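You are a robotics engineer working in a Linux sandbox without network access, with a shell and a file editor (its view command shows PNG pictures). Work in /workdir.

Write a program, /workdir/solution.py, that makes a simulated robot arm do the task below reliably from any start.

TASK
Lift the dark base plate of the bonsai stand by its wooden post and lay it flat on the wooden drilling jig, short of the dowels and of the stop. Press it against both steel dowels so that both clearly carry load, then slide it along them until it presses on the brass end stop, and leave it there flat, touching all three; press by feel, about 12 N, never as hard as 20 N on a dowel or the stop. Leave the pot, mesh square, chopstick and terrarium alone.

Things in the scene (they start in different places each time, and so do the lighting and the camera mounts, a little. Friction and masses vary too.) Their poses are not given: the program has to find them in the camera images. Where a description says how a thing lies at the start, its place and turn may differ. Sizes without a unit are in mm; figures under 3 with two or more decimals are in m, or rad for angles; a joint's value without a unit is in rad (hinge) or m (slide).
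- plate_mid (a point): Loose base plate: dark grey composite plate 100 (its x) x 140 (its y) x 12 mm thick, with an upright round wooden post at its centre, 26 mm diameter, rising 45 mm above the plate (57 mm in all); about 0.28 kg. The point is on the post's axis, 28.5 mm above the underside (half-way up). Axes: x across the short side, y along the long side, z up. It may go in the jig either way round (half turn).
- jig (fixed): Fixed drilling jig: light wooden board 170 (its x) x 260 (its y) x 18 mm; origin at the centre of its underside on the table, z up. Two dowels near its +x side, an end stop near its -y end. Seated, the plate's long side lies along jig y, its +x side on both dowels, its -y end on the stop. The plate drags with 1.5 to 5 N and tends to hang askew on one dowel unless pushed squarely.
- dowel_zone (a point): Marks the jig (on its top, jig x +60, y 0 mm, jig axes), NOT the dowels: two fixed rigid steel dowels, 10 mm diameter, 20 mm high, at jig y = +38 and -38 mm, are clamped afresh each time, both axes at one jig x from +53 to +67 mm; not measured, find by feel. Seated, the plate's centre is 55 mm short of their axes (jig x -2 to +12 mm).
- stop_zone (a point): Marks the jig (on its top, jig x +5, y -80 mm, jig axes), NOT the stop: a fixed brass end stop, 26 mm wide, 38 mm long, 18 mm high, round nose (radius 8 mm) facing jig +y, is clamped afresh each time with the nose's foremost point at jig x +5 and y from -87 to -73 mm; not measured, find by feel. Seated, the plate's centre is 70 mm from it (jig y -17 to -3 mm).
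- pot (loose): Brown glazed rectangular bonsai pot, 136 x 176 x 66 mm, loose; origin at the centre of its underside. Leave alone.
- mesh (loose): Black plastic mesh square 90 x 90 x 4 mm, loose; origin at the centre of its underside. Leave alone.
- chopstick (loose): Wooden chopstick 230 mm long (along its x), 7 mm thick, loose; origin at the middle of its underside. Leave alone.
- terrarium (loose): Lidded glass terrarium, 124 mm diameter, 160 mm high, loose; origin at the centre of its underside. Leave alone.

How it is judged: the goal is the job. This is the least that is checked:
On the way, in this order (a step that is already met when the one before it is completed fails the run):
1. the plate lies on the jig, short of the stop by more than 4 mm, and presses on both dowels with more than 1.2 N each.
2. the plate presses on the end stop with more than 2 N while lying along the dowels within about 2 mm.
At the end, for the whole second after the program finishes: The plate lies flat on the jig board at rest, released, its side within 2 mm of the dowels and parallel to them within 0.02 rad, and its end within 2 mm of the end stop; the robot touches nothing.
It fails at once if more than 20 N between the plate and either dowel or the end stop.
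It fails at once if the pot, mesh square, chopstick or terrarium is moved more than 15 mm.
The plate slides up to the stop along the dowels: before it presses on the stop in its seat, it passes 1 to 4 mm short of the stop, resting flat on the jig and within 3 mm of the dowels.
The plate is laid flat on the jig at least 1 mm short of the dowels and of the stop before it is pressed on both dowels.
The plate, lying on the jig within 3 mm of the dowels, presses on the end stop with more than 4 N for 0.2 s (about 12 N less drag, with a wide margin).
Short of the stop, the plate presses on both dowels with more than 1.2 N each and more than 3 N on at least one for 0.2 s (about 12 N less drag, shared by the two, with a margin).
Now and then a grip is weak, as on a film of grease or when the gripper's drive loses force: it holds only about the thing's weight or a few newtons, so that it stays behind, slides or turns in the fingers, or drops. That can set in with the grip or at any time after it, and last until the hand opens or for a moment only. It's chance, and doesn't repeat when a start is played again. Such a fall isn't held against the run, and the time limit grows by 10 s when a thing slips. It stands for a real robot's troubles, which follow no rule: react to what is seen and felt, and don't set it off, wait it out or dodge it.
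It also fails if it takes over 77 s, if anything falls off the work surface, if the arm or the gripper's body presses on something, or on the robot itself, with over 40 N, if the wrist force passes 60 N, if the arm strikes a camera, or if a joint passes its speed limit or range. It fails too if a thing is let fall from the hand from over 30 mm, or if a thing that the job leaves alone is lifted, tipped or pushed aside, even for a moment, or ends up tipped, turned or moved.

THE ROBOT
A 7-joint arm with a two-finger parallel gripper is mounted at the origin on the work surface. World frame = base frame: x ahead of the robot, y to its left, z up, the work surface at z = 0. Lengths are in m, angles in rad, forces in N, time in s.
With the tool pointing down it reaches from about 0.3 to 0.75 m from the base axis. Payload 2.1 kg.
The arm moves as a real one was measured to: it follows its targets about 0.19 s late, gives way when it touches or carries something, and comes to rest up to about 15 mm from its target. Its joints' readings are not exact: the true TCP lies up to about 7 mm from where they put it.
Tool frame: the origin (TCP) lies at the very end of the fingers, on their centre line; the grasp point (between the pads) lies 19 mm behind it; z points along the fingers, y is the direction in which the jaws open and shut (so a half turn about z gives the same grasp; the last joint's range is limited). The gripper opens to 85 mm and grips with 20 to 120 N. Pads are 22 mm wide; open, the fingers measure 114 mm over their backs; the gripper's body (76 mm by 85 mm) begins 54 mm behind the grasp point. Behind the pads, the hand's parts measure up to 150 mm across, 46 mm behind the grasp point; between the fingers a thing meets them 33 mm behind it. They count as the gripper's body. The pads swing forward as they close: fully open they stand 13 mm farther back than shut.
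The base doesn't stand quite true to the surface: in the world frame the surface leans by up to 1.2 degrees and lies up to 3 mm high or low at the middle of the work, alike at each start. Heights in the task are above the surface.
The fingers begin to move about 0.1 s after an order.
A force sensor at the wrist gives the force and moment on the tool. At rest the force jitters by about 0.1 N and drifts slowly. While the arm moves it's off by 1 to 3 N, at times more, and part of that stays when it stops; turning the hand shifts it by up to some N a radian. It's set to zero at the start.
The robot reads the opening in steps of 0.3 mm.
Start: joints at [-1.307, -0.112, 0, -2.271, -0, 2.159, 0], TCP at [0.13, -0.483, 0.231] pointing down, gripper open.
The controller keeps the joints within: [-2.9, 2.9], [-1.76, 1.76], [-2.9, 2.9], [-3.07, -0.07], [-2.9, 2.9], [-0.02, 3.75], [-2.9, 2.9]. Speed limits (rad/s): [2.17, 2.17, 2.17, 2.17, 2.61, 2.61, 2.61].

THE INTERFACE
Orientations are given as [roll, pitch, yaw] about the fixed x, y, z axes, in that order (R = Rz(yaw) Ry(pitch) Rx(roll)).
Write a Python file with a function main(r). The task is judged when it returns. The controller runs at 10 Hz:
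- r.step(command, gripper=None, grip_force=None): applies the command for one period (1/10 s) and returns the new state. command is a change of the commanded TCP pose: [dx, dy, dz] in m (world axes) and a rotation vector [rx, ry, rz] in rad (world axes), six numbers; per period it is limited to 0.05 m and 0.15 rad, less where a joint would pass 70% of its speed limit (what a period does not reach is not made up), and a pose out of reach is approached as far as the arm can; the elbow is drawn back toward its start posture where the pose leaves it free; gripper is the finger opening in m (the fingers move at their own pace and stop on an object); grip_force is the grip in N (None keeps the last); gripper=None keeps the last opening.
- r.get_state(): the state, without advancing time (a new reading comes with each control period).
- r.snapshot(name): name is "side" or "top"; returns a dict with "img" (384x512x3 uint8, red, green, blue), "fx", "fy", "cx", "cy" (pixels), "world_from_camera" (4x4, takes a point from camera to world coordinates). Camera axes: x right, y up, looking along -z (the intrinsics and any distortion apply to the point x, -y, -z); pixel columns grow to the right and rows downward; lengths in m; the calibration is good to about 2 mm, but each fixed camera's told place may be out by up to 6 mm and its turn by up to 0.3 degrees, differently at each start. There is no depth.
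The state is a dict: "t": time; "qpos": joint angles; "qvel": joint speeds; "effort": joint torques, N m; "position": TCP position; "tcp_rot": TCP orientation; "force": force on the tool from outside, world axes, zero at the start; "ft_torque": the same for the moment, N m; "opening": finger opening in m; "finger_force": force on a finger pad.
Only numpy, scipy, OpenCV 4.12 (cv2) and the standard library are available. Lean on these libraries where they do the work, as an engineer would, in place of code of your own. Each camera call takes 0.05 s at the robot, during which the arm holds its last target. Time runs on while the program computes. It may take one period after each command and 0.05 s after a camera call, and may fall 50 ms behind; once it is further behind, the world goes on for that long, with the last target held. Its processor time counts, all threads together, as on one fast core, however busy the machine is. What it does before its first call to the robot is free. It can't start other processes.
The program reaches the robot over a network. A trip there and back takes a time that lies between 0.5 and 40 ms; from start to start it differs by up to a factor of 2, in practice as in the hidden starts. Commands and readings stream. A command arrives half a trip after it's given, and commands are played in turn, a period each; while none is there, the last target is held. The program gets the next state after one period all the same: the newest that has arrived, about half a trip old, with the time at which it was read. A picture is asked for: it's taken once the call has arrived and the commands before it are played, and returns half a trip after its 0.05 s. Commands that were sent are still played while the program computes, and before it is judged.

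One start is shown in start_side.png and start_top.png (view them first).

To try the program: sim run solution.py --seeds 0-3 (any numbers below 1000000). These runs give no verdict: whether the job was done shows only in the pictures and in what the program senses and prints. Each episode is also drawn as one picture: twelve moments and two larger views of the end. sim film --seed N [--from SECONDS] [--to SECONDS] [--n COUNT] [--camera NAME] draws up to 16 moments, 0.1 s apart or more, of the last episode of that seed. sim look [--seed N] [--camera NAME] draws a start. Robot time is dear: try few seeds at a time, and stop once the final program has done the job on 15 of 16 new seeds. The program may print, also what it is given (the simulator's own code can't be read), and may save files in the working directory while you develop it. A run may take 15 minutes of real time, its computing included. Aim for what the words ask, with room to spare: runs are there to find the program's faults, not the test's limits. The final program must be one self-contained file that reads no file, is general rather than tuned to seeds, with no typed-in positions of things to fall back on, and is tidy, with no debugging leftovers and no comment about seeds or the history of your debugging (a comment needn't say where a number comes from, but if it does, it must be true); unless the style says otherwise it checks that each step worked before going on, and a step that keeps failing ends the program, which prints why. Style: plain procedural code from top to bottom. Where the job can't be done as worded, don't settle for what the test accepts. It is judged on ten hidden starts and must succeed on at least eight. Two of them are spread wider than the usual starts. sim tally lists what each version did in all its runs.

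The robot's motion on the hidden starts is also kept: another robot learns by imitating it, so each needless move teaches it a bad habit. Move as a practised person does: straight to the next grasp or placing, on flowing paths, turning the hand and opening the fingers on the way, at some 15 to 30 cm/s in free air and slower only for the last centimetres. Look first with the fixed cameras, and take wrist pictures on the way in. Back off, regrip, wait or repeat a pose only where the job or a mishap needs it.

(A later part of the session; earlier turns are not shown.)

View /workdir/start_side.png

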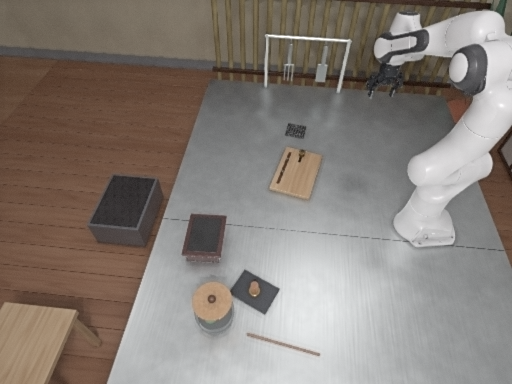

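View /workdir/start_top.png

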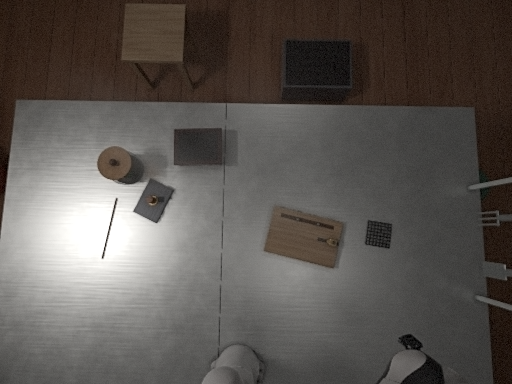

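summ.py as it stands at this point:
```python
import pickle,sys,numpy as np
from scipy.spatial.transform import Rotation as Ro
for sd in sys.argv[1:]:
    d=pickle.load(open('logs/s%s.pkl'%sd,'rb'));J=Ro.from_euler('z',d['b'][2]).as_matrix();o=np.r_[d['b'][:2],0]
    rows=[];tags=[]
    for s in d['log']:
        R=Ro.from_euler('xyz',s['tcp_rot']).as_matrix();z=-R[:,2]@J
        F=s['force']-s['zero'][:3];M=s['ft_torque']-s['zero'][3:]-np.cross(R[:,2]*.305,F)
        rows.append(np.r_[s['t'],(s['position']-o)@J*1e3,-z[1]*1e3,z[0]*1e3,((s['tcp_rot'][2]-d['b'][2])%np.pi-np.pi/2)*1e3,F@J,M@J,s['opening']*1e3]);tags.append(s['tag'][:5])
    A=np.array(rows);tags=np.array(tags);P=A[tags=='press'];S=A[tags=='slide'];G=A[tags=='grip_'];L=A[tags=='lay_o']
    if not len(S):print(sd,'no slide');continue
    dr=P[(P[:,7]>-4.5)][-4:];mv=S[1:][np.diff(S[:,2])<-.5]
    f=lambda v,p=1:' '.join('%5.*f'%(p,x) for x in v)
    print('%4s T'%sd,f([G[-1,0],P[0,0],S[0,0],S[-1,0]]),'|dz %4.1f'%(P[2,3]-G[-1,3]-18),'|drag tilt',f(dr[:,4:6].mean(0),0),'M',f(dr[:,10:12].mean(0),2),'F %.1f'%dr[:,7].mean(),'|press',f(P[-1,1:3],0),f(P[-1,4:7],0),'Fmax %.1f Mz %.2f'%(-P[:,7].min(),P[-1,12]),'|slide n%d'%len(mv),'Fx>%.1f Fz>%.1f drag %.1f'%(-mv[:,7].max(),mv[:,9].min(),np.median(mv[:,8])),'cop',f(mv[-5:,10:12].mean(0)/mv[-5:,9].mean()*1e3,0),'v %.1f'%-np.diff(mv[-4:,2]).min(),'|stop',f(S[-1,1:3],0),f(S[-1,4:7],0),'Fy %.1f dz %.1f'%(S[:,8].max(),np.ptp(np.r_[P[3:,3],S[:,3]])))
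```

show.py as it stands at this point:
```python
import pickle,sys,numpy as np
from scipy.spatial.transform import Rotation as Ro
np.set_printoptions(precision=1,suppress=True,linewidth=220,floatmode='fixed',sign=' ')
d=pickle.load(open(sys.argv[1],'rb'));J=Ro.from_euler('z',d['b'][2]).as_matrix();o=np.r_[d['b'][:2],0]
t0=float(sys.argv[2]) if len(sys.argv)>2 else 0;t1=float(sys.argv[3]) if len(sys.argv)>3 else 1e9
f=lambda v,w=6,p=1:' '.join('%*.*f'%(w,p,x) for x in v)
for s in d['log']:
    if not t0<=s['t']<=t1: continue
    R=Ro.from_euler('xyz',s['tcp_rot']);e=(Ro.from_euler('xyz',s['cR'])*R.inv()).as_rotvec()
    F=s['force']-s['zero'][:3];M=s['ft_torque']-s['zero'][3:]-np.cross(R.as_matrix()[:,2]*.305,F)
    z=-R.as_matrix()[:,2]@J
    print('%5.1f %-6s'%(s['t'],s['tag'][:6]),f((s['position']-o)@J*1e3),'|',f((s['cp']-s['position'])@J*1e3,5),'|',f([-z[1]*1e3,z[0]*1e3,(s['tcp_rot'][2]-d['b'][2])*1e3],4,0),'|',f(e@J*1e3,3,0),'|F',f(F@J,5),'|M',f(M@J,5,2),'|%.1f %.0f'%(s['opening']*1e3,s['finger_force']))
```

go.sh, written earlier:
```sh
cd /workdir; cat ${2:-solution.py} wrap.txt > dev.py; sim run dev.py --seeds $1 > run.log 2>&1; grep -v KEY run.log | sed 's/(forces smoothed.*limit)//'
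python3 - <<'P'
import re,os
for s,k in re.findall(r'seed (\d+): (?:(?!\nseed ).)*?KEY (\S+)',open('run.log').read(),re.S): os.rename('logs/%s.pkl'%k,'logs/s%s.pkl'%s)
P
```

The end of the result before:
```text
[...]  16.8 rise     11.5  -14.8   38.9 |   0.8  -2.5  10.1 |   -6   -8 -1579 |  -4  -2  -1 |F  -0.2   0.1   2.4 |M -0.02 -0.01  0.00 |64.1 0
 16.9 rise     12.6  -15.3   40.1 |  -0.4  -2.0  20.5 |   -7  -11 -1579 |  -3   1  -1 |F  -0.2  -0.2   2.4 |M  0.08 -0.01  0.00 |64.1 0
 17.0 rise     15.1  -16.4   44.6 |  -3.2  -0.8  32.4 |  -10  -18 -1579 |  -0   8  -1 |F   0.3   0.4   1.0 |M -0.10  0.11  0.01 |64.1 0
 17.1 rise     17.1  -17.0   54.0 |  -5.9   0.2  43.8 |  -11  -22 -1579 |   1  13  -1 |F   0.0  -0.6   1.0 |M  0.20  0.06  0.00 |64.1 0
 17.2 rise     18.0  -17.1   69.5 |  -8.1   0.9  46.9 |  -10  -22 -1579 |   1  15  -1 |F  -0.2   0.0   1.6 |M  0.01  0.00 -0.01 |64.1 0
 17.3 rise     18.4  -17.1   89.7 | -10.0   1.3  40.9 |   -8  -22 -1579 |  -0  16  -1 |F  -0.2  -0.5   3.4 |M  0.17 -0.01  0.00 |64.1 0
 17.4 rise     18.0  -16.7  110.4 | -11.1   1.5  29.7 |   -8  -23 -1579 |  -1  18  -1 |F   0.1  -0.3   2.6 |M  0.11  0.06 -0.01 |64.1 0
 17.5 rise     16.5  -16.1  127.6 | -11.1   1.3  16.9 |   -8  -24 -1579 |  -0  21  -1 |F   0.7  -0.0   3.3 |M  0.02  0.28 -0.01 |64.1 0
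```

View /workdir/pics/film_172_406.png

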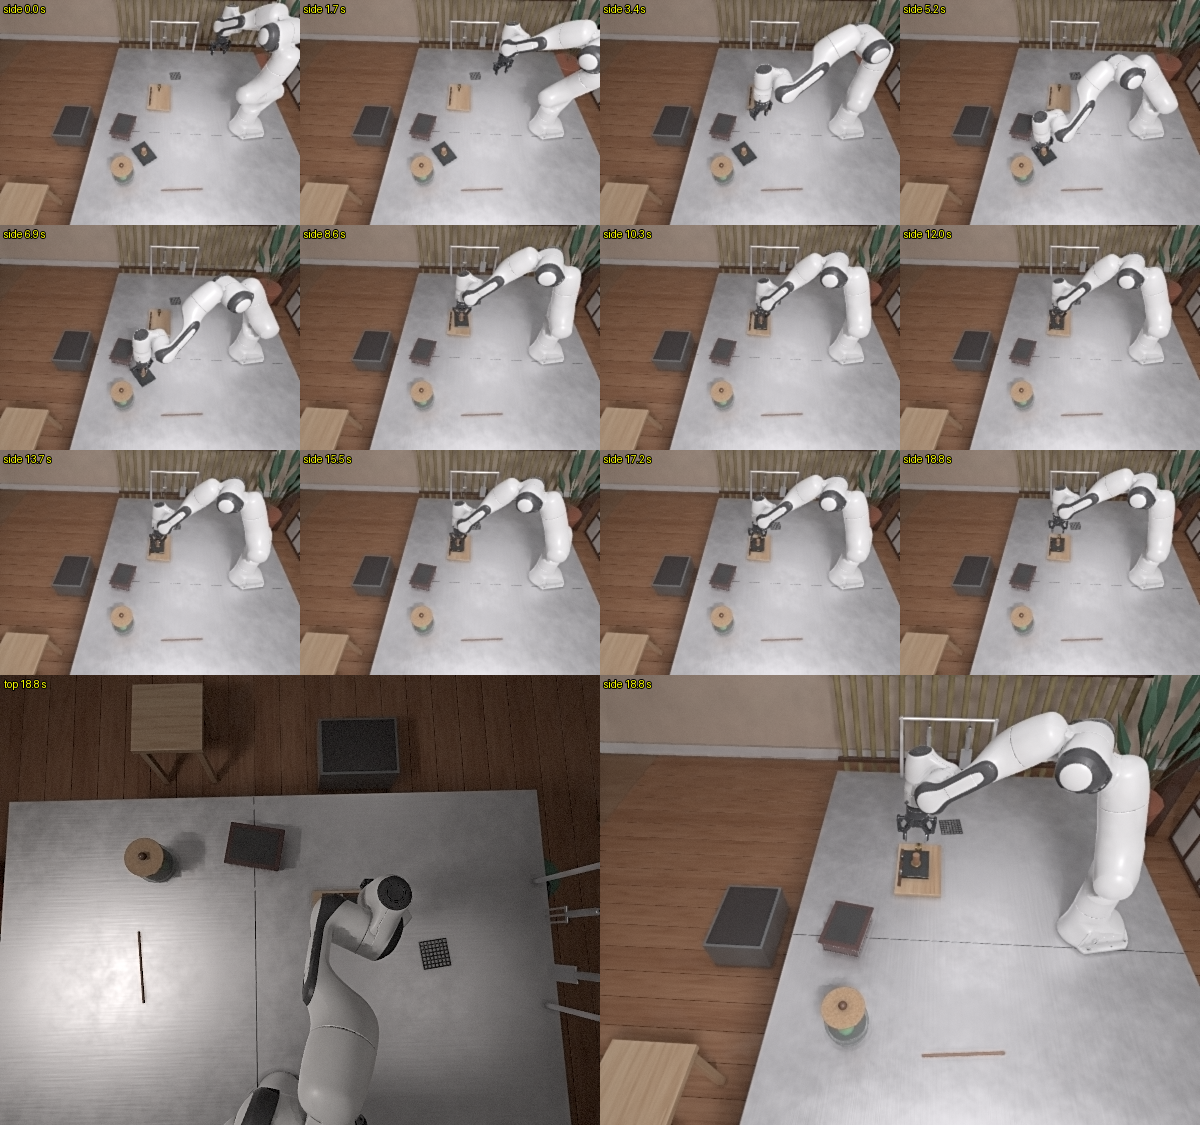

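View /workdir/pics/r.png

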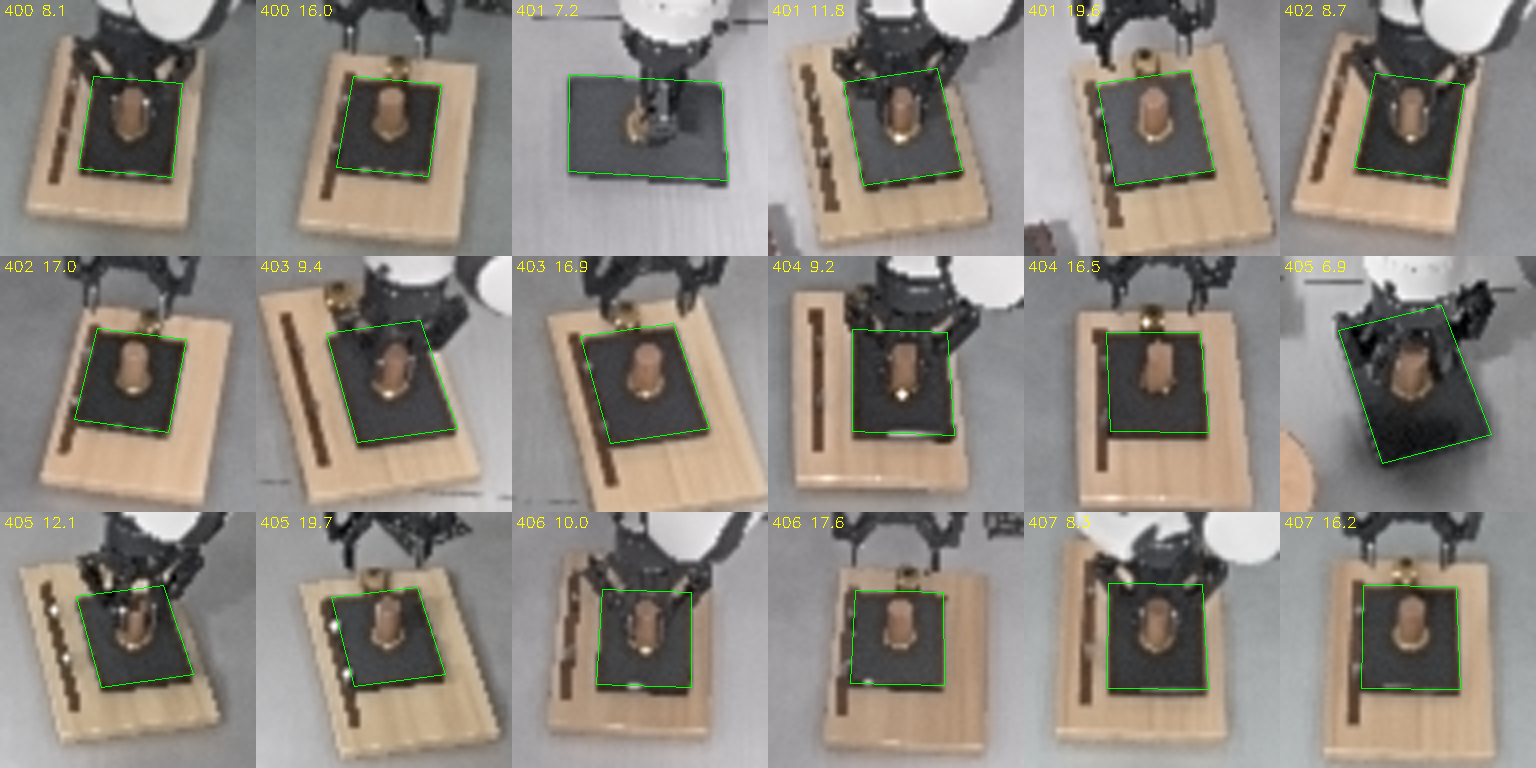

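```bash
cd /workdir && sim run solution.py --seeds 408-415 | sed 's/(forces smoothed.*limit)//'; sim tally | tail -4
```

```text
seed 408: ran (17.43 s, 0.17 s of it while the program computed)
  peaks : {'wrist_N': 21.24, 'joint_speed': 0.32}
  printed:
    Done: the plate lies against both dowels and the stop.
seed 409: ran (15.99 s, 0.16 s of it while the program computed)
  peaks : {'wrist_N': 16.62, 'joint_speed': 0.4}
  printed:
    Done: the plate lies against both dowels and the stop.
seed 410: ran (17.41 s, 0.16 s of it while the program computed)
  peaks : {'wrist_N': 15.84, 'joint_speed': 0.34}
  printed:
    Done: the plate lies against both dowels and the stop.
seed 411: ran (19.84 s, 0.18 s of it while the program computed)
  peaks : {'wrist_N': 14.95, 'joint_speed': 0.49}
  printed:
    Done: the plate lies against both dowels and the stop.
seed 412: ran (18.41 s, 0.15 s of it while the program computed)
  peaks : {'wrist_N': 15.84, 'joint_speed': 0.44}
  printed:
    Done: the plate lies against both dowels and the stop.
seed 413: ran (19.2 s, 0.15 s of it while the program computed)
  peaks : {'wrist_N': 16.67, 'joint_speed': 0.37}
  printed:
    Done: the plate lies against both dowels and the stop.
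seed 414: ran (21.42 s, 0.22 s of it while the program computed)
  peaks : {'wrist_N': 19.66, 'joint_speed': 0.51}
  printed:
    Attempt 1 failed at 12.8 s: the grip lost its force.
    Done: the plate lies against both dowels and the stop.
seed 415: ran (17.62 s, 0.16 s of it while the program computed)
  peaks : {'wrist_N': 14.89, 'joint_speed': 0.55}
  printed:
    Done: the plate lies against both dowels and the stop.
seed 408 drawn, picture: /workdir/pics/film_180_408.png
seed 409 drawn, picture: /workdir/pics/film_180_409.png
seed 410 drawn, picture: /workdir/pics/film_180_410.png
seed 411 drawn, picture: /workdir/pics/film_180_411.png
seed 412 drawn, picture: /workdir/pics/film_180_412.png
seed 413 drawn, picture: /workdir/pics/film_180_413.png
seed 414 drawn, picture: /workdir/pics/film_180_414.png
seed 415 drawn, picture: /workdir/pics/film_180_415.png
8 run
version 14, dev.py: 8 runs, on seeds 200-207; peak wrist force 19 N, highest fall 2 mm, largest shift of a thing to be left alone 0 mm
version 15, dev.py: 13 runs, on seeds 207,300-311; peak wrist force 19 N, highest fall 0 mm, largest shift of a thing to be left alone 0 mm
version 16, dev.py: 10 runs, on seeds 302-303,400-407; peak wrist force 21 N, highest fall 0 mm, largest shift of a thing to be left alone 0 mm
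version 17, solution.py as it stands: 8 runs, on seeds 408-415; peak wrist force 21 N, highest fall 0 mm, largest shift of a thing to be left alone 0 mm
```

```bash
cd /workdir && python3 - <<'P'
import cv2,numpy as np
ims=[cv2.imread('pics/film_180_%d.png'%s)[675:,600:][60:330,170:500] for s in range(408,416)]
ims=[cv2.resize(i,None,fx=1.4,fy=1.4,interpolation=cv2.INTER_CUBIC) for i in ims]
for s,i in zip(range(408,416),ims): cv2.putText(i,str(s),(5,20),0,.7,(0,255,255),2)
cv2.imwrite('pics/ends.png',np.vstack([np.hstack(ims[:4]),np.hstack(ims[4:])]))
P
bash go.sh 408 && python3 summ.py 408 && python3 show.py logs/s408.pkl 7.5 15.5
```

View /workdir/pics/ends.png

```text
seed 408: ran (17.36 s, 0.2 s of it while the program computed)
  peaks : {'wrist_N': 21.02, 'joint_speed': 0.32}
  printed:
    Done: the plate lies against both dowels and the stop.
seed 408 drawn, picture: /workdir/pics/film_181_408.png
1 run
 408 T   5.2   8.2  10.8  14.4 |dz -3.0 |drag tilt    -5   -18 M  0.00  0.05 F -2.4 |press     8    15    -5    -5     9 Fmax 11.7 Mz -0.19 |slide n12 Fx>5.3 Fz>4.4 drag 5.2 cop   -20   -42 v 2.8 |stop     8   -16   -15   -14     8 Fy 13.4 dz 0.7
  7.5 lay_on  -25.1   14.3   74.8 |   8.5   1.5 -20.6 |   -2  -18 -1569 |   7 -10 -23 |F   0.0  -0.7   0.1 |M  0.23 -0.02  0.00 |24.2 78
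  7.6 lay_on  -24.9   14.0   63.8 |  10.1   1.5 -16.0 |   -2  -17 -1572 |   7 -10 -21 |F  -0.3  -0.2   0.4 |M  0.11 -0.14 -0.00 |24.2 78
  7.7 lay_on  -24.9   13.7   54.3 |  11.8   1.7 -10.5 |   -3  -15 -1574 |   7 -12 -19 |F  -0.5  -0.2  -0.2 |M  0.09 -0.14  0.01 |24.2 79
  7.8 lay_on  -24.1   13.5   47.2 |  12.8   1.7  -5.8 |   -3  -13 -1575 |   8 -14 -18 |F   0.1  -0.3  -0.5 |M  0.12  0.02 -0.00 |24.2 79
  7.9 lay_on  -22.3   13.5   42.7 |  12.6   1.5  -3.2 |   -4  -11 -1575 |   8 -16 -18 |F  -0.3   0.1  -0.3 |M  0.03 -0.12  0.00 |24.2 79
  8.0 lay_on  -20.1   13.6   40.0 |  11.5   1.3  -2.0 |   -4  -11 -1575 |   8 -17 -18 |F  -1.7  -0.6   2.8 |M  0.13 -0.32 -0.00 |24.2 79
  8.2 press_  -16.0   13.7   39.9 |   9.4   1.3  -2.9 |   -5  -14 -1575 |   5 -15 -17 |F  -0.5   0.1   2.6 |M  0.02  0.10  0.00 |24.2 79
  8.3 press_  -14.8   13.7   39.9 |  10.2   1.3  -3.9 |   -5  -15 -1575 |   3 -11 -16 |F  -0.7   0.3   3.2 |M -0.05  0.16  0.02 |24.2 79
  8.4 press_  -13.5   13.8   39.9 |  11.0   1.2  -4.9 |   -5  -16 -1574 |   2 -11 -16 |F  -1.0   0.3   4.1 |M -0.07  0.23  0.01 |24.2 79
  8.5 press_  -11.7   14.0   40.0 |  11.1   1.0  -6.0 |   -5  -17 -1574 |   1  -9 -16 |F  -1.1   0.2   5.2 |M -0.03  0.34  0.02 |24.2 79
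  8.6 press_   -9.5   14.2   40.1 |  10.9   0.7  -6.8 |   -5  -19 -1574 |  -0  -4 -15 |F  -1.5   0.5   6.1 |M -0.13  0.35  0.02 |24.2 79
  8.7 press_   -7.1   14.5   40.2 |  10.6   0.5  -7.2 |   -5  -21 -1574 |  -2   2 -14 |F  -1.7  -0.1   6.2 |M  0.03  0.38  0.03 |24.2 79
  8.8 press_   -4.5   14.7   40.3 |   9.9   0.2  -7.5 |   -5  -23 -1574 |  -3   9 -13 |F  -1.5  -0.1   6.7 |M  0.06  0.52  0.02 |24.2 79
  8.9 press_   -1.6   15.0   40.4 |   9.0  -0.0  -7.5 |   -5  -26 -1574 |  -3  18 -13 |F  -2.2  -0.1   7.7 |M  0.08  0.39  0.03 |24.2 79
  9.0 press_    1.0   15.2   40.5 |   8.4  -0.2  -6.8 |   -5  -26 -1574 |  -3  25 -12 |F  -2.0  -0.2   7.0 |M  0.08  0.33  0.03 |24.2 79
  9.1 press_    3.0   15.3   40.2 |   8.4  -0.4  -6.3 |   -5  -20 -1574 |  -3  26 -12 |F  -1.7   0.0   5.8 |M  0.03  0.27  0.02 |24.2 79
  9.2 press_    5.3   15.4   40.1 |   8.1  -0.5  -6.6 |   -5  -15 -1574 |  -3  23 -11 |F  -1.7   0.2   5.5 |M -0.03 -0.08  0.01 |24.2 79
  9.3 press_    7.7   15.5   40.2 |   7.7  -0.5  -7.3 |   -5  -11 -1574 |  -3  19 -10 |F  -4.2   0.2   6.5 |M -0.06 -0.33  0.09 |24.2 79
  9.4 press_    7.8   15.4   40.4 |   9.6  -0.5  -7.6 |   -5   -6 -1574 |  -3  11  -9 |F  -6.0  -0.2   8.5 |M  0.01 -0.57  0.09 |24.2 80
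  9.5 press_    7.9   15.4   40.5 |  12.5  -0.4  -7.7 |   -5   -5 -1574 |  -3   1  -6 |F  -6.5  -0.2   8.9 |M  0.01 -0.51  0.11 |24.2 80
  9.6 press_    7.9   15.4   40.5 |  15.5  -0.4  -7.7 |   -5   -4 -1574 |  -4  -8  -2 |F  -7.7  -0.5   9.5 |M  0.05 -0.61  0.11 |24.2 80
  9.7 press_    8.0   15.4   40.6 |  18.0  -0.5  -7.7 |   -5   -5 -1575 |  -4 -15   3 |F  -8.4  -0.4   9.7 |M -0.02 -0.56  0.12 |24.2 80
  9.8 press_    8.0   15.4   40.6 |  20.1  -0.5  -7.7 |   -5   -5 -1575 |  -5 -22   7 |F  -9.3  -0.6   9.9 |M -0.01 -0.62  0.12 |24.2 80
  9.9 press_    8.1   15.4   40.6 |  21.7  -0.5  -7.7 |   -4   -5 -1575 |  -5 -27  13 |F  -9.9  -0.9  10.3 |M  0.05 -0.64  0.13 |24.2 80
 10.0 press_    8.1   15.4   40.6 |  22.9  -0.5  -7.8 |   -4   -5 -1574 |  -6 -32  18 |F -10.1  -0.9  10.5 |M  0.05 -0.60  0.10 |24.2 80
 10.1 press_    8.2   15.3   40.6 |  24.0  -0.4  -7.8 |   -5   -5 -1573 |  -5 -35  21 |F -10.6  -1.0  10.3 |M  0.07 -0.68  0.11 |24.2 80
 10.2 press_    8.2   15.2   40.6 |  24.8  -0.3  -7.8 |   -6   -5 -1570 |  -5 -38  24 |F -10.7  -0.8  10.8 |M  0.05 -0.60  0.09 |24.2 80
 10.3 press_    8.2   15.2   40.6 |  25.6  -0.2  -7.8 |   -6   -5 -1568 |  -4 -41  26 |F -10.8  -0.9  10.5 |M  0.08 -0.62 -0.00 |24.2 80
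 10.4 press_    8.2   15.2   40.6 |  26.3  -0.2  -7.8 |   -6   -5 -1566 |  -4 -43  28 |F -11.3  -1.0  10.5 |M  0.11 -0.70 -0.07 |24.2 80
 10.5 press_    8.3   15.2   40.6 |  26.7  -0.2  -7.8 |   -5   -5 -1564 |  -4 -45  28 |F -11.4  -0.8  10.9 |M  0.05 -0.65 -0.13 |24.2 80
 10.6 press_    8.3   15.2   40.6 |  27.0  -0.2  -7.8 |   -5   -5 -1563 |  -5 -47  28 |F -11.7  -1.0  11.3 |M  0.11 -0.68 -0.17 |24.2 80
 10.7 press_    8.3   15.2   40.6 |  27.2  -0.2  -7.8 |   -5   -5 -1562 |  -5 -48  28 |F -11.7  -0.7  11.4 |M  0.03 -0.67 -0.19 |24.2 80
 10.8 slide_    8.3   15.2   40.6 |  26.2  -2.6  -7.8 |   -5   -5 -1562 |  -6 -48  28 |F -11.7  -0.6  11.4 |M  0.01 -0.66 -0.20 |24.2 80
 10.9 slide_    8.3   15.1   40.6 |  25.2  -4.9  -7.8 |   -5   -5 -1562 |  -9 -48  28 |F -11.7   0.5  11.7 |M -0.06 -0.63 -0.21 |24.2 80
 11.0 slide_    8.3   15.0   40.6 |  24.2  -7.2  -7.8 |   -5   -5 -1561 | -12 -47  27 |F -12.0   1.5  11.8 |M -0.10 -0.69 -0.23 |24.2 80
 11.1 slide_    8.3   15.0   40.6 |  23.2  -9.5  -7.8 |   -6   -5 -1560 | -14 -46  26 |F -12.1   2.3  11.8 |M -0.09 -0.70 -0.27 |24.2 80
 11.2 slide_    8.3   14.9   40.6 |  22.2 -11.8  -7.8 |   -7   -5 -1558 | -17 -44  24 |F -12.3   3.5  12.1 |M -0.16 -0.68 -0.32 |24.2 80
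 11.3 slide_    8.3   14.8   40.6 |  21.2 -14.0  -7.8 |   -7   -5 -1557 | -19 -43  23 |F -12.8   4.6  12.3 |M -0.18 -0.78 -0.38 |24.2 80
 11.4 slide_    8.3   14.7   40.6 |  20.2 -16.3  -7.8 |   -8   -5 -1555 | -21 -41  21 |F -12.9   5.4  12.6 |M -0.17 -0.74 -0.43 |24.2 80
 11.5 slide_    8.2   14.6   40.6 |  19.3 -18.5  -7.7 |   -9   -5 -1553 | -24 -39  19 |F -13.0   6.1  13.2 |M -0.18 -0.77 -0.48 |24.2 80
 11.6 slide_    8.2   14.4   40.6 |  18.3 -20.6  -7.6 |  -10   -5 -1552 | -26 -38  18 |F -13.7   6.8  14.7 |M -0.16 -0.84 -0.51 |24.2 80
 11.7 slide_    8.1   14.0   40.5 |  17.4 -22.5  -6.5 |  -11   -5 -1550 | -27 -36  16 |F -14.8   7.6  16.5 |M -0.19 -1.00 -0.53 |24.2 81
 11.8 slide_    8.0   13.4   40.5 |  16.5 -23.9  -5.6 |  -13   -5 -1548 | -28 -35  14 |F -13.8   7.6  15.7 |M -0.15 -0.84 -0.48 |24.2 80
 11.9 slide_    7.8   12.0   40.5 |  15.7 -24.4  -4.5 |  -15   -4 -1547 | -28 -34   7 |F -12.7   7.2  14.7 |M  0.03 -0.64 -0.41 |24.2 80
 12.0 slide_    7.7    9.9   40.5 |  14.7 -23.7  -3.6 |  -17   -4 -1547 | -25 -35   2 |F -12.3   6.7  13.4 |M  0.14 -0.73 -0.32 |24.2 80
 12.1 slide_    7.7    7.3   40.5 |  13.8 -22.0  -2.6 |  -18   -4 -1550 | -20 -36   1 |F -10.6   6.2  11.1 |M  0.12 -0.66 -0.23 |24.2 80
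 12.2 slide_    7.7    4.2   40.6 |  12.8 -19.4  -1.6 |  -19   -4 -1555 | -14 -37   2 |F  -6.3   4.3   7.3 |M  0.24 -0.28 -0.12 |24.2 79
 12.3 slide_    8.0    0.3   40.7 |  13.5 -15.5  -1.2 |  -19   -5 -1563 |  -7 -38   8 |F  -5.3   2.6   4.6 |M  0.41 -0.18 -0.07 |24.2 79
 12.4 slide_    8.0   -3.4   40.7 |  14.5 -11.9  -2.3 |  -20   -6 -1566 |   3 -39   9 |F  -5.9   2.6   4.7 |M  0.36 -0.31  0.02 |24.2 79
 12.5 slide_    8.0   -6.5   40.7 |  15.5  -8.9  -3.3 |  -20   -6 -1565 |  12 -42   7 |F  -6.2   3.1   4.4 |M  0.22 -0.32 -0.03 |24.2 79
 12.6 slide_    8.0   -8.6   40.5 |  16.4  -6.9  -4.1 |  -17   -6 -1564 |  18 -45   5 |F  -7.2   3.2   5.9 |M  0.29 -0.38 -0.04 |24.2 79
 12.7 slide_    8.0   -8.8   40.4 |  16.9  -7.6  -4.3 |  -11   -6 -1564 |  17 -48   2 |F  -8.2   3.7   7.7 |M -0.07 -0.37 -0.05 |24.2 79
 12.8 slide_    8.0   -8.7   40.3 |  16.8  -9.9  -4.3 |   -4   -7 -1564 |   8 -50   2 |F -10.0   4.1  10.2 |M -0.27 -0.53 -0.06 |24.2 80
 12.9 slide_    8.0   -8.8   40.3 |  15.8 -12.2  -4.2 |   -1   -8 -1563 |  -2 -50   2 |F -11.2   5.4  12.6 |M -0.45 -0.63 -0.07 |24.2 80
 13.0 slide_    8.0   -8.8   40.2 |  14.9 -14.5  -4.1 |   -0   -9 -1563 | -10 -49   2 |F -11.1   5.7  12.5 |M -0.44 -0.67 -0.07 |24.2 80
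 13.1 slide_    7.9   -8.8   40.1 |  13.9 -16.9  -4.0 |   -1  -10 -1563 | -16 -46   2 |F -10.5   5.7  12.4 |M -0.49 -0.60 -0.06 |24.2 80
 13.2 slide_    7.9   -8.9   40.0 |  13.0 -19.1  -3.9 |   -1  -12 -1564 | -22 -42   2 |F  -9.9   5.6  12.1 |M -0.45 -0.53 -0.05 |24.2 80
 13.3 slide_    7.8   -9.8   40.0 |  12.0 -20.6  -3.9 |   -1  -13 -1564 | -26 -38   2 |F  -8.8   5.6  11.2 |M -0.51 -0.37 -0.05 |24.2 80
 13.4 slide_    7.8  -12.6   40.0 |  11.5 -19.6  -2.9 |   -5  -13 -1563 | -27 -37  -2 |F  -7.1   4.9   8.6 |M -0.38 -0.26 -0.06 |24.2 80
 13.5 slide_    7.8  -15.3   40.0 |  12.0 -17.1  -1.9 |   -9  -14 -1563 | -22 -36  -6 |F  -6.9   6.7   9.5 |M -0.42 -0.35 -0.15 |24.2 80
 13.6 slide_    7.8  -15.3   40.0 |  12.7 -17.5  -0.9 |   -9  -14 -1562 | -19 -37 -11 |F  -6.4   7.6   7.0 |M -0.25 -0.30 -0.16 |24.2 79
 13.7 slide_    7.8  -15.3   40.0 |  13.6 -19.8  -0.9 |   -9  -14 -1562 | -21 -38 -11 |F  -6.5   7.6   7.1 |M -0.24 -0.32 -0.13 |24.2 79
 13.8 slide_    7.8  -15.3   40.0 |  14.6 -22.2  -0.9 |   -9  -14 -1562 | -24 -39 -11 |F  -6.9   7.7   7.3 |M -0.26 -0.36 -0.13 |24.2 79
 13.9 slide_    7.8  -15.4   40.0 |  15.2 -24.6  -0.9 |   -9  -14 -1563 | -28 -41 -11 |F  -7.0   8.4   7.7 |M -0.31 -0.29 -0.12 |24.2 79
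 14.0 slide_    7.8  -15.4   40.0 |  15.8 -26.9  -0.9 |   -9  -14 -1563 | -31 -42 -11 |F  -7.3   9.6   7.5 |M -0.35 -0.32 -0.13 |24.2 79
 14.1 slide_    7.9  -15.5   40.0 |  16.2 -28.3  -0.9 |  -10  -14 -1563 | -33 -43 -11 |F  -7.9  11.7   7.9 |M -0.35 -0.42 -0.14 |24.2 79
 14.2 slide_    7.9  -15.6   40.0 |  16.2 -28.5  -1.0 |  -12  -14 -1563 | -34 -44 -11 |F  -8.1  13.4   7.9 |M -0.39 -0.41 -0.15 |24.2 79
 14.3 slide_    7.9  -15.6   40.0 |  16.2 -27.8  -1.0 |  -13  -14 -1563 | -32 -44 -11 |F  -8.3  13.4   8.1 |M -0.33 -0.43 -0.14 |24.2 79
 14.4 slide_    7.9  -15.6   40.0 |  16.0 -27.1  -1.0 |  -15  -14 -1563 | -30 -45 -10 |F  -8.6  13.2   8.2 |M -0.29 -0.50 -0.13 |24.2 79
 14.5 let_go    7.9  -15.6   40.0 |  12.0 -20.3  -0.7 |  -15  -14 -1563 | -22 -33  -8 |F  -8.4  12.5   8.2 |M -0.22 -0.42 -0.11 |24.2 79
 14.6 let_go    7.9  -15.5   40.0 |   7.2 -12.3  -0.4 |  -15  -14 -1563 | -13 -20  -5 |F  -8.2   9.5   8.3 |M -0.10 -0.43 -0.13 |24.2 79
 14.7 let_go    7.8  -15.3   40.0 |   3.3  -5.7  -0.1 |  -15  -14 -1562 |  -6  -9  -3 |F  -7.0   5.9   8.7 |M  0.05 -0.28 -0.14 |24.2 79
 14.8 let_go    7.7  -15.2   40.0 |   0.9  -1.8   0.0 |  -15  -14 -1562 |  -1  -2  -1 |F  -6.0   2.9   8.5 |M  0.17 -0.23 -0.14 |24.2 79
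 14.9 let_go    7.7  -15.1   39.9 |   1.0  -1.9   0.0 |  -15  -14 -1562 |  -1  -3  -1 |F  -5.2   1.1   8.1 |M  0.27 -0.21 -0.14 |24.2 79
 15.0 let_go    7.6  -14.9   39.8 |   1.1  -2.1   0.2 |  -15  -13 -1562 |  -1  -3  -2 |F   0.3   0.6   2.7 |M -0.12  0.05 -0.01 |35.0 0
 15.1 let_go    7.6  -15.1   39.8 |   1.1  -1.9   0.2 |  -15  -13 -1562 |  -1  -3  -1 |F  -0.0   0.3   2.4 |M -0.04  0.01  0.01 |50.0 0
 15.2 rise      7.6  -15.4   39.8 |   1.1  -1.6   2.9 |  -15  -13 -1563 |  -1  -3  -1 |F   0.1   0.3   2.3 |M -0.06  0.02  0.01 |63.4 0
 15.3 rise      7.6  -15.5   39.8 |   1.1  -1.4  10.0 |  -15  -13 -1563 |  -1  -3  -0 |F  -0.1   0.3   2.2 |M -0.05 -0.03  0.00 |64.1 0
 15.4 rise      8.4  -15.6   40.5 |   0.3  -1.3  20.8 |  -15  -15 -1563 |  -1  -1  -0 |F  -0.6   0.3   1.9 |M -0.06 -0.15  0.01 |64.1 0
 15.5 rise     10.8  -15.6   44.1 |  -2.3  -1.1  33.7 |  -15  -21 -1563 |  -1   5  -0 |F   0.4   0.2   1.5 |M -0.02  0.12  0.00 |64.1 0
```

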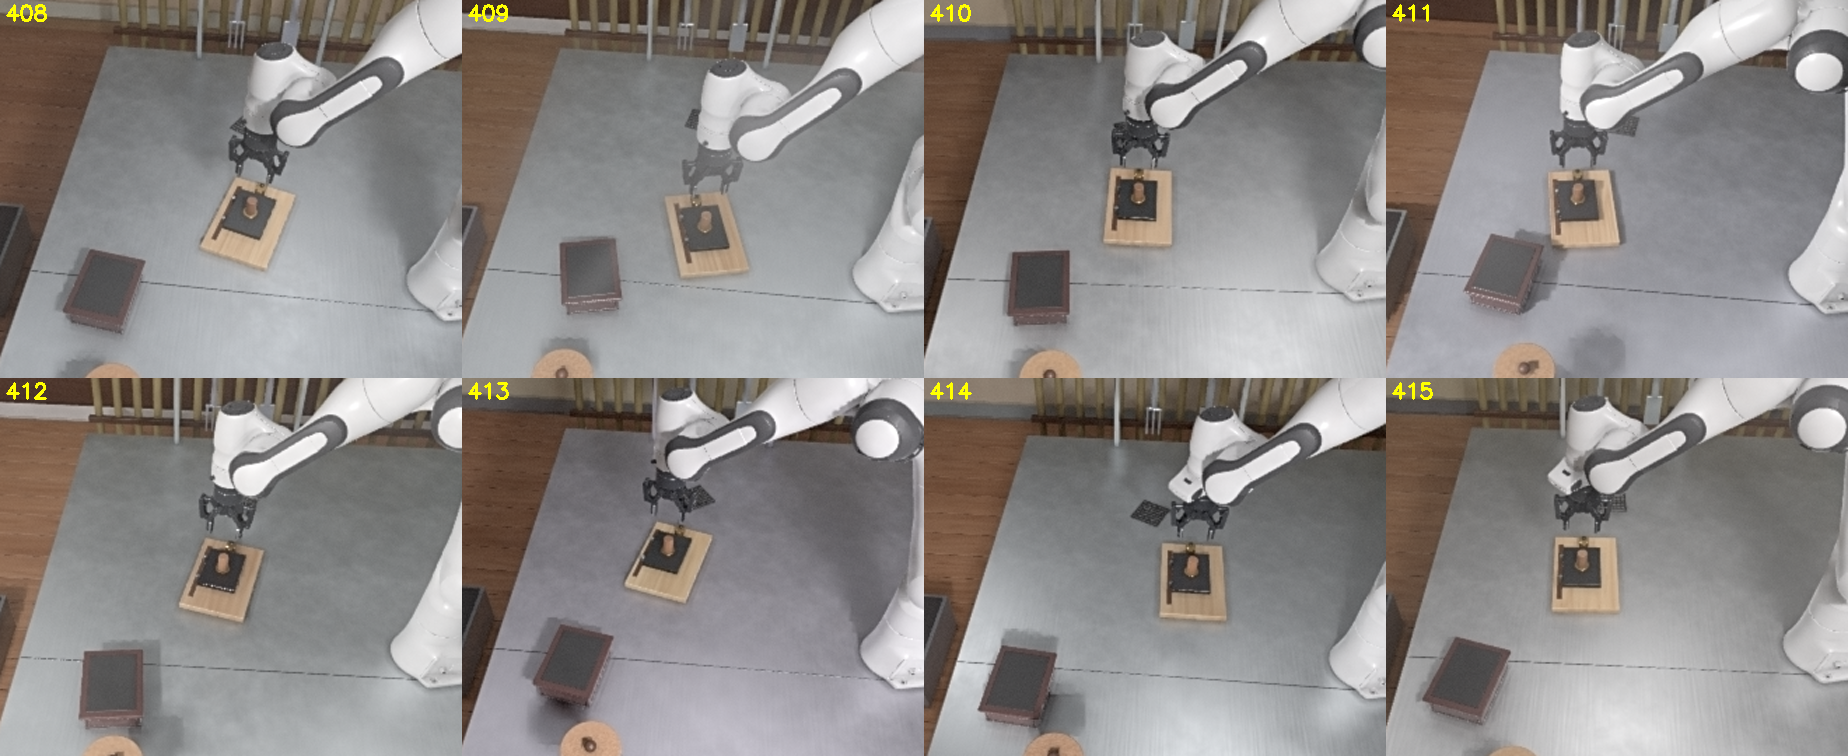

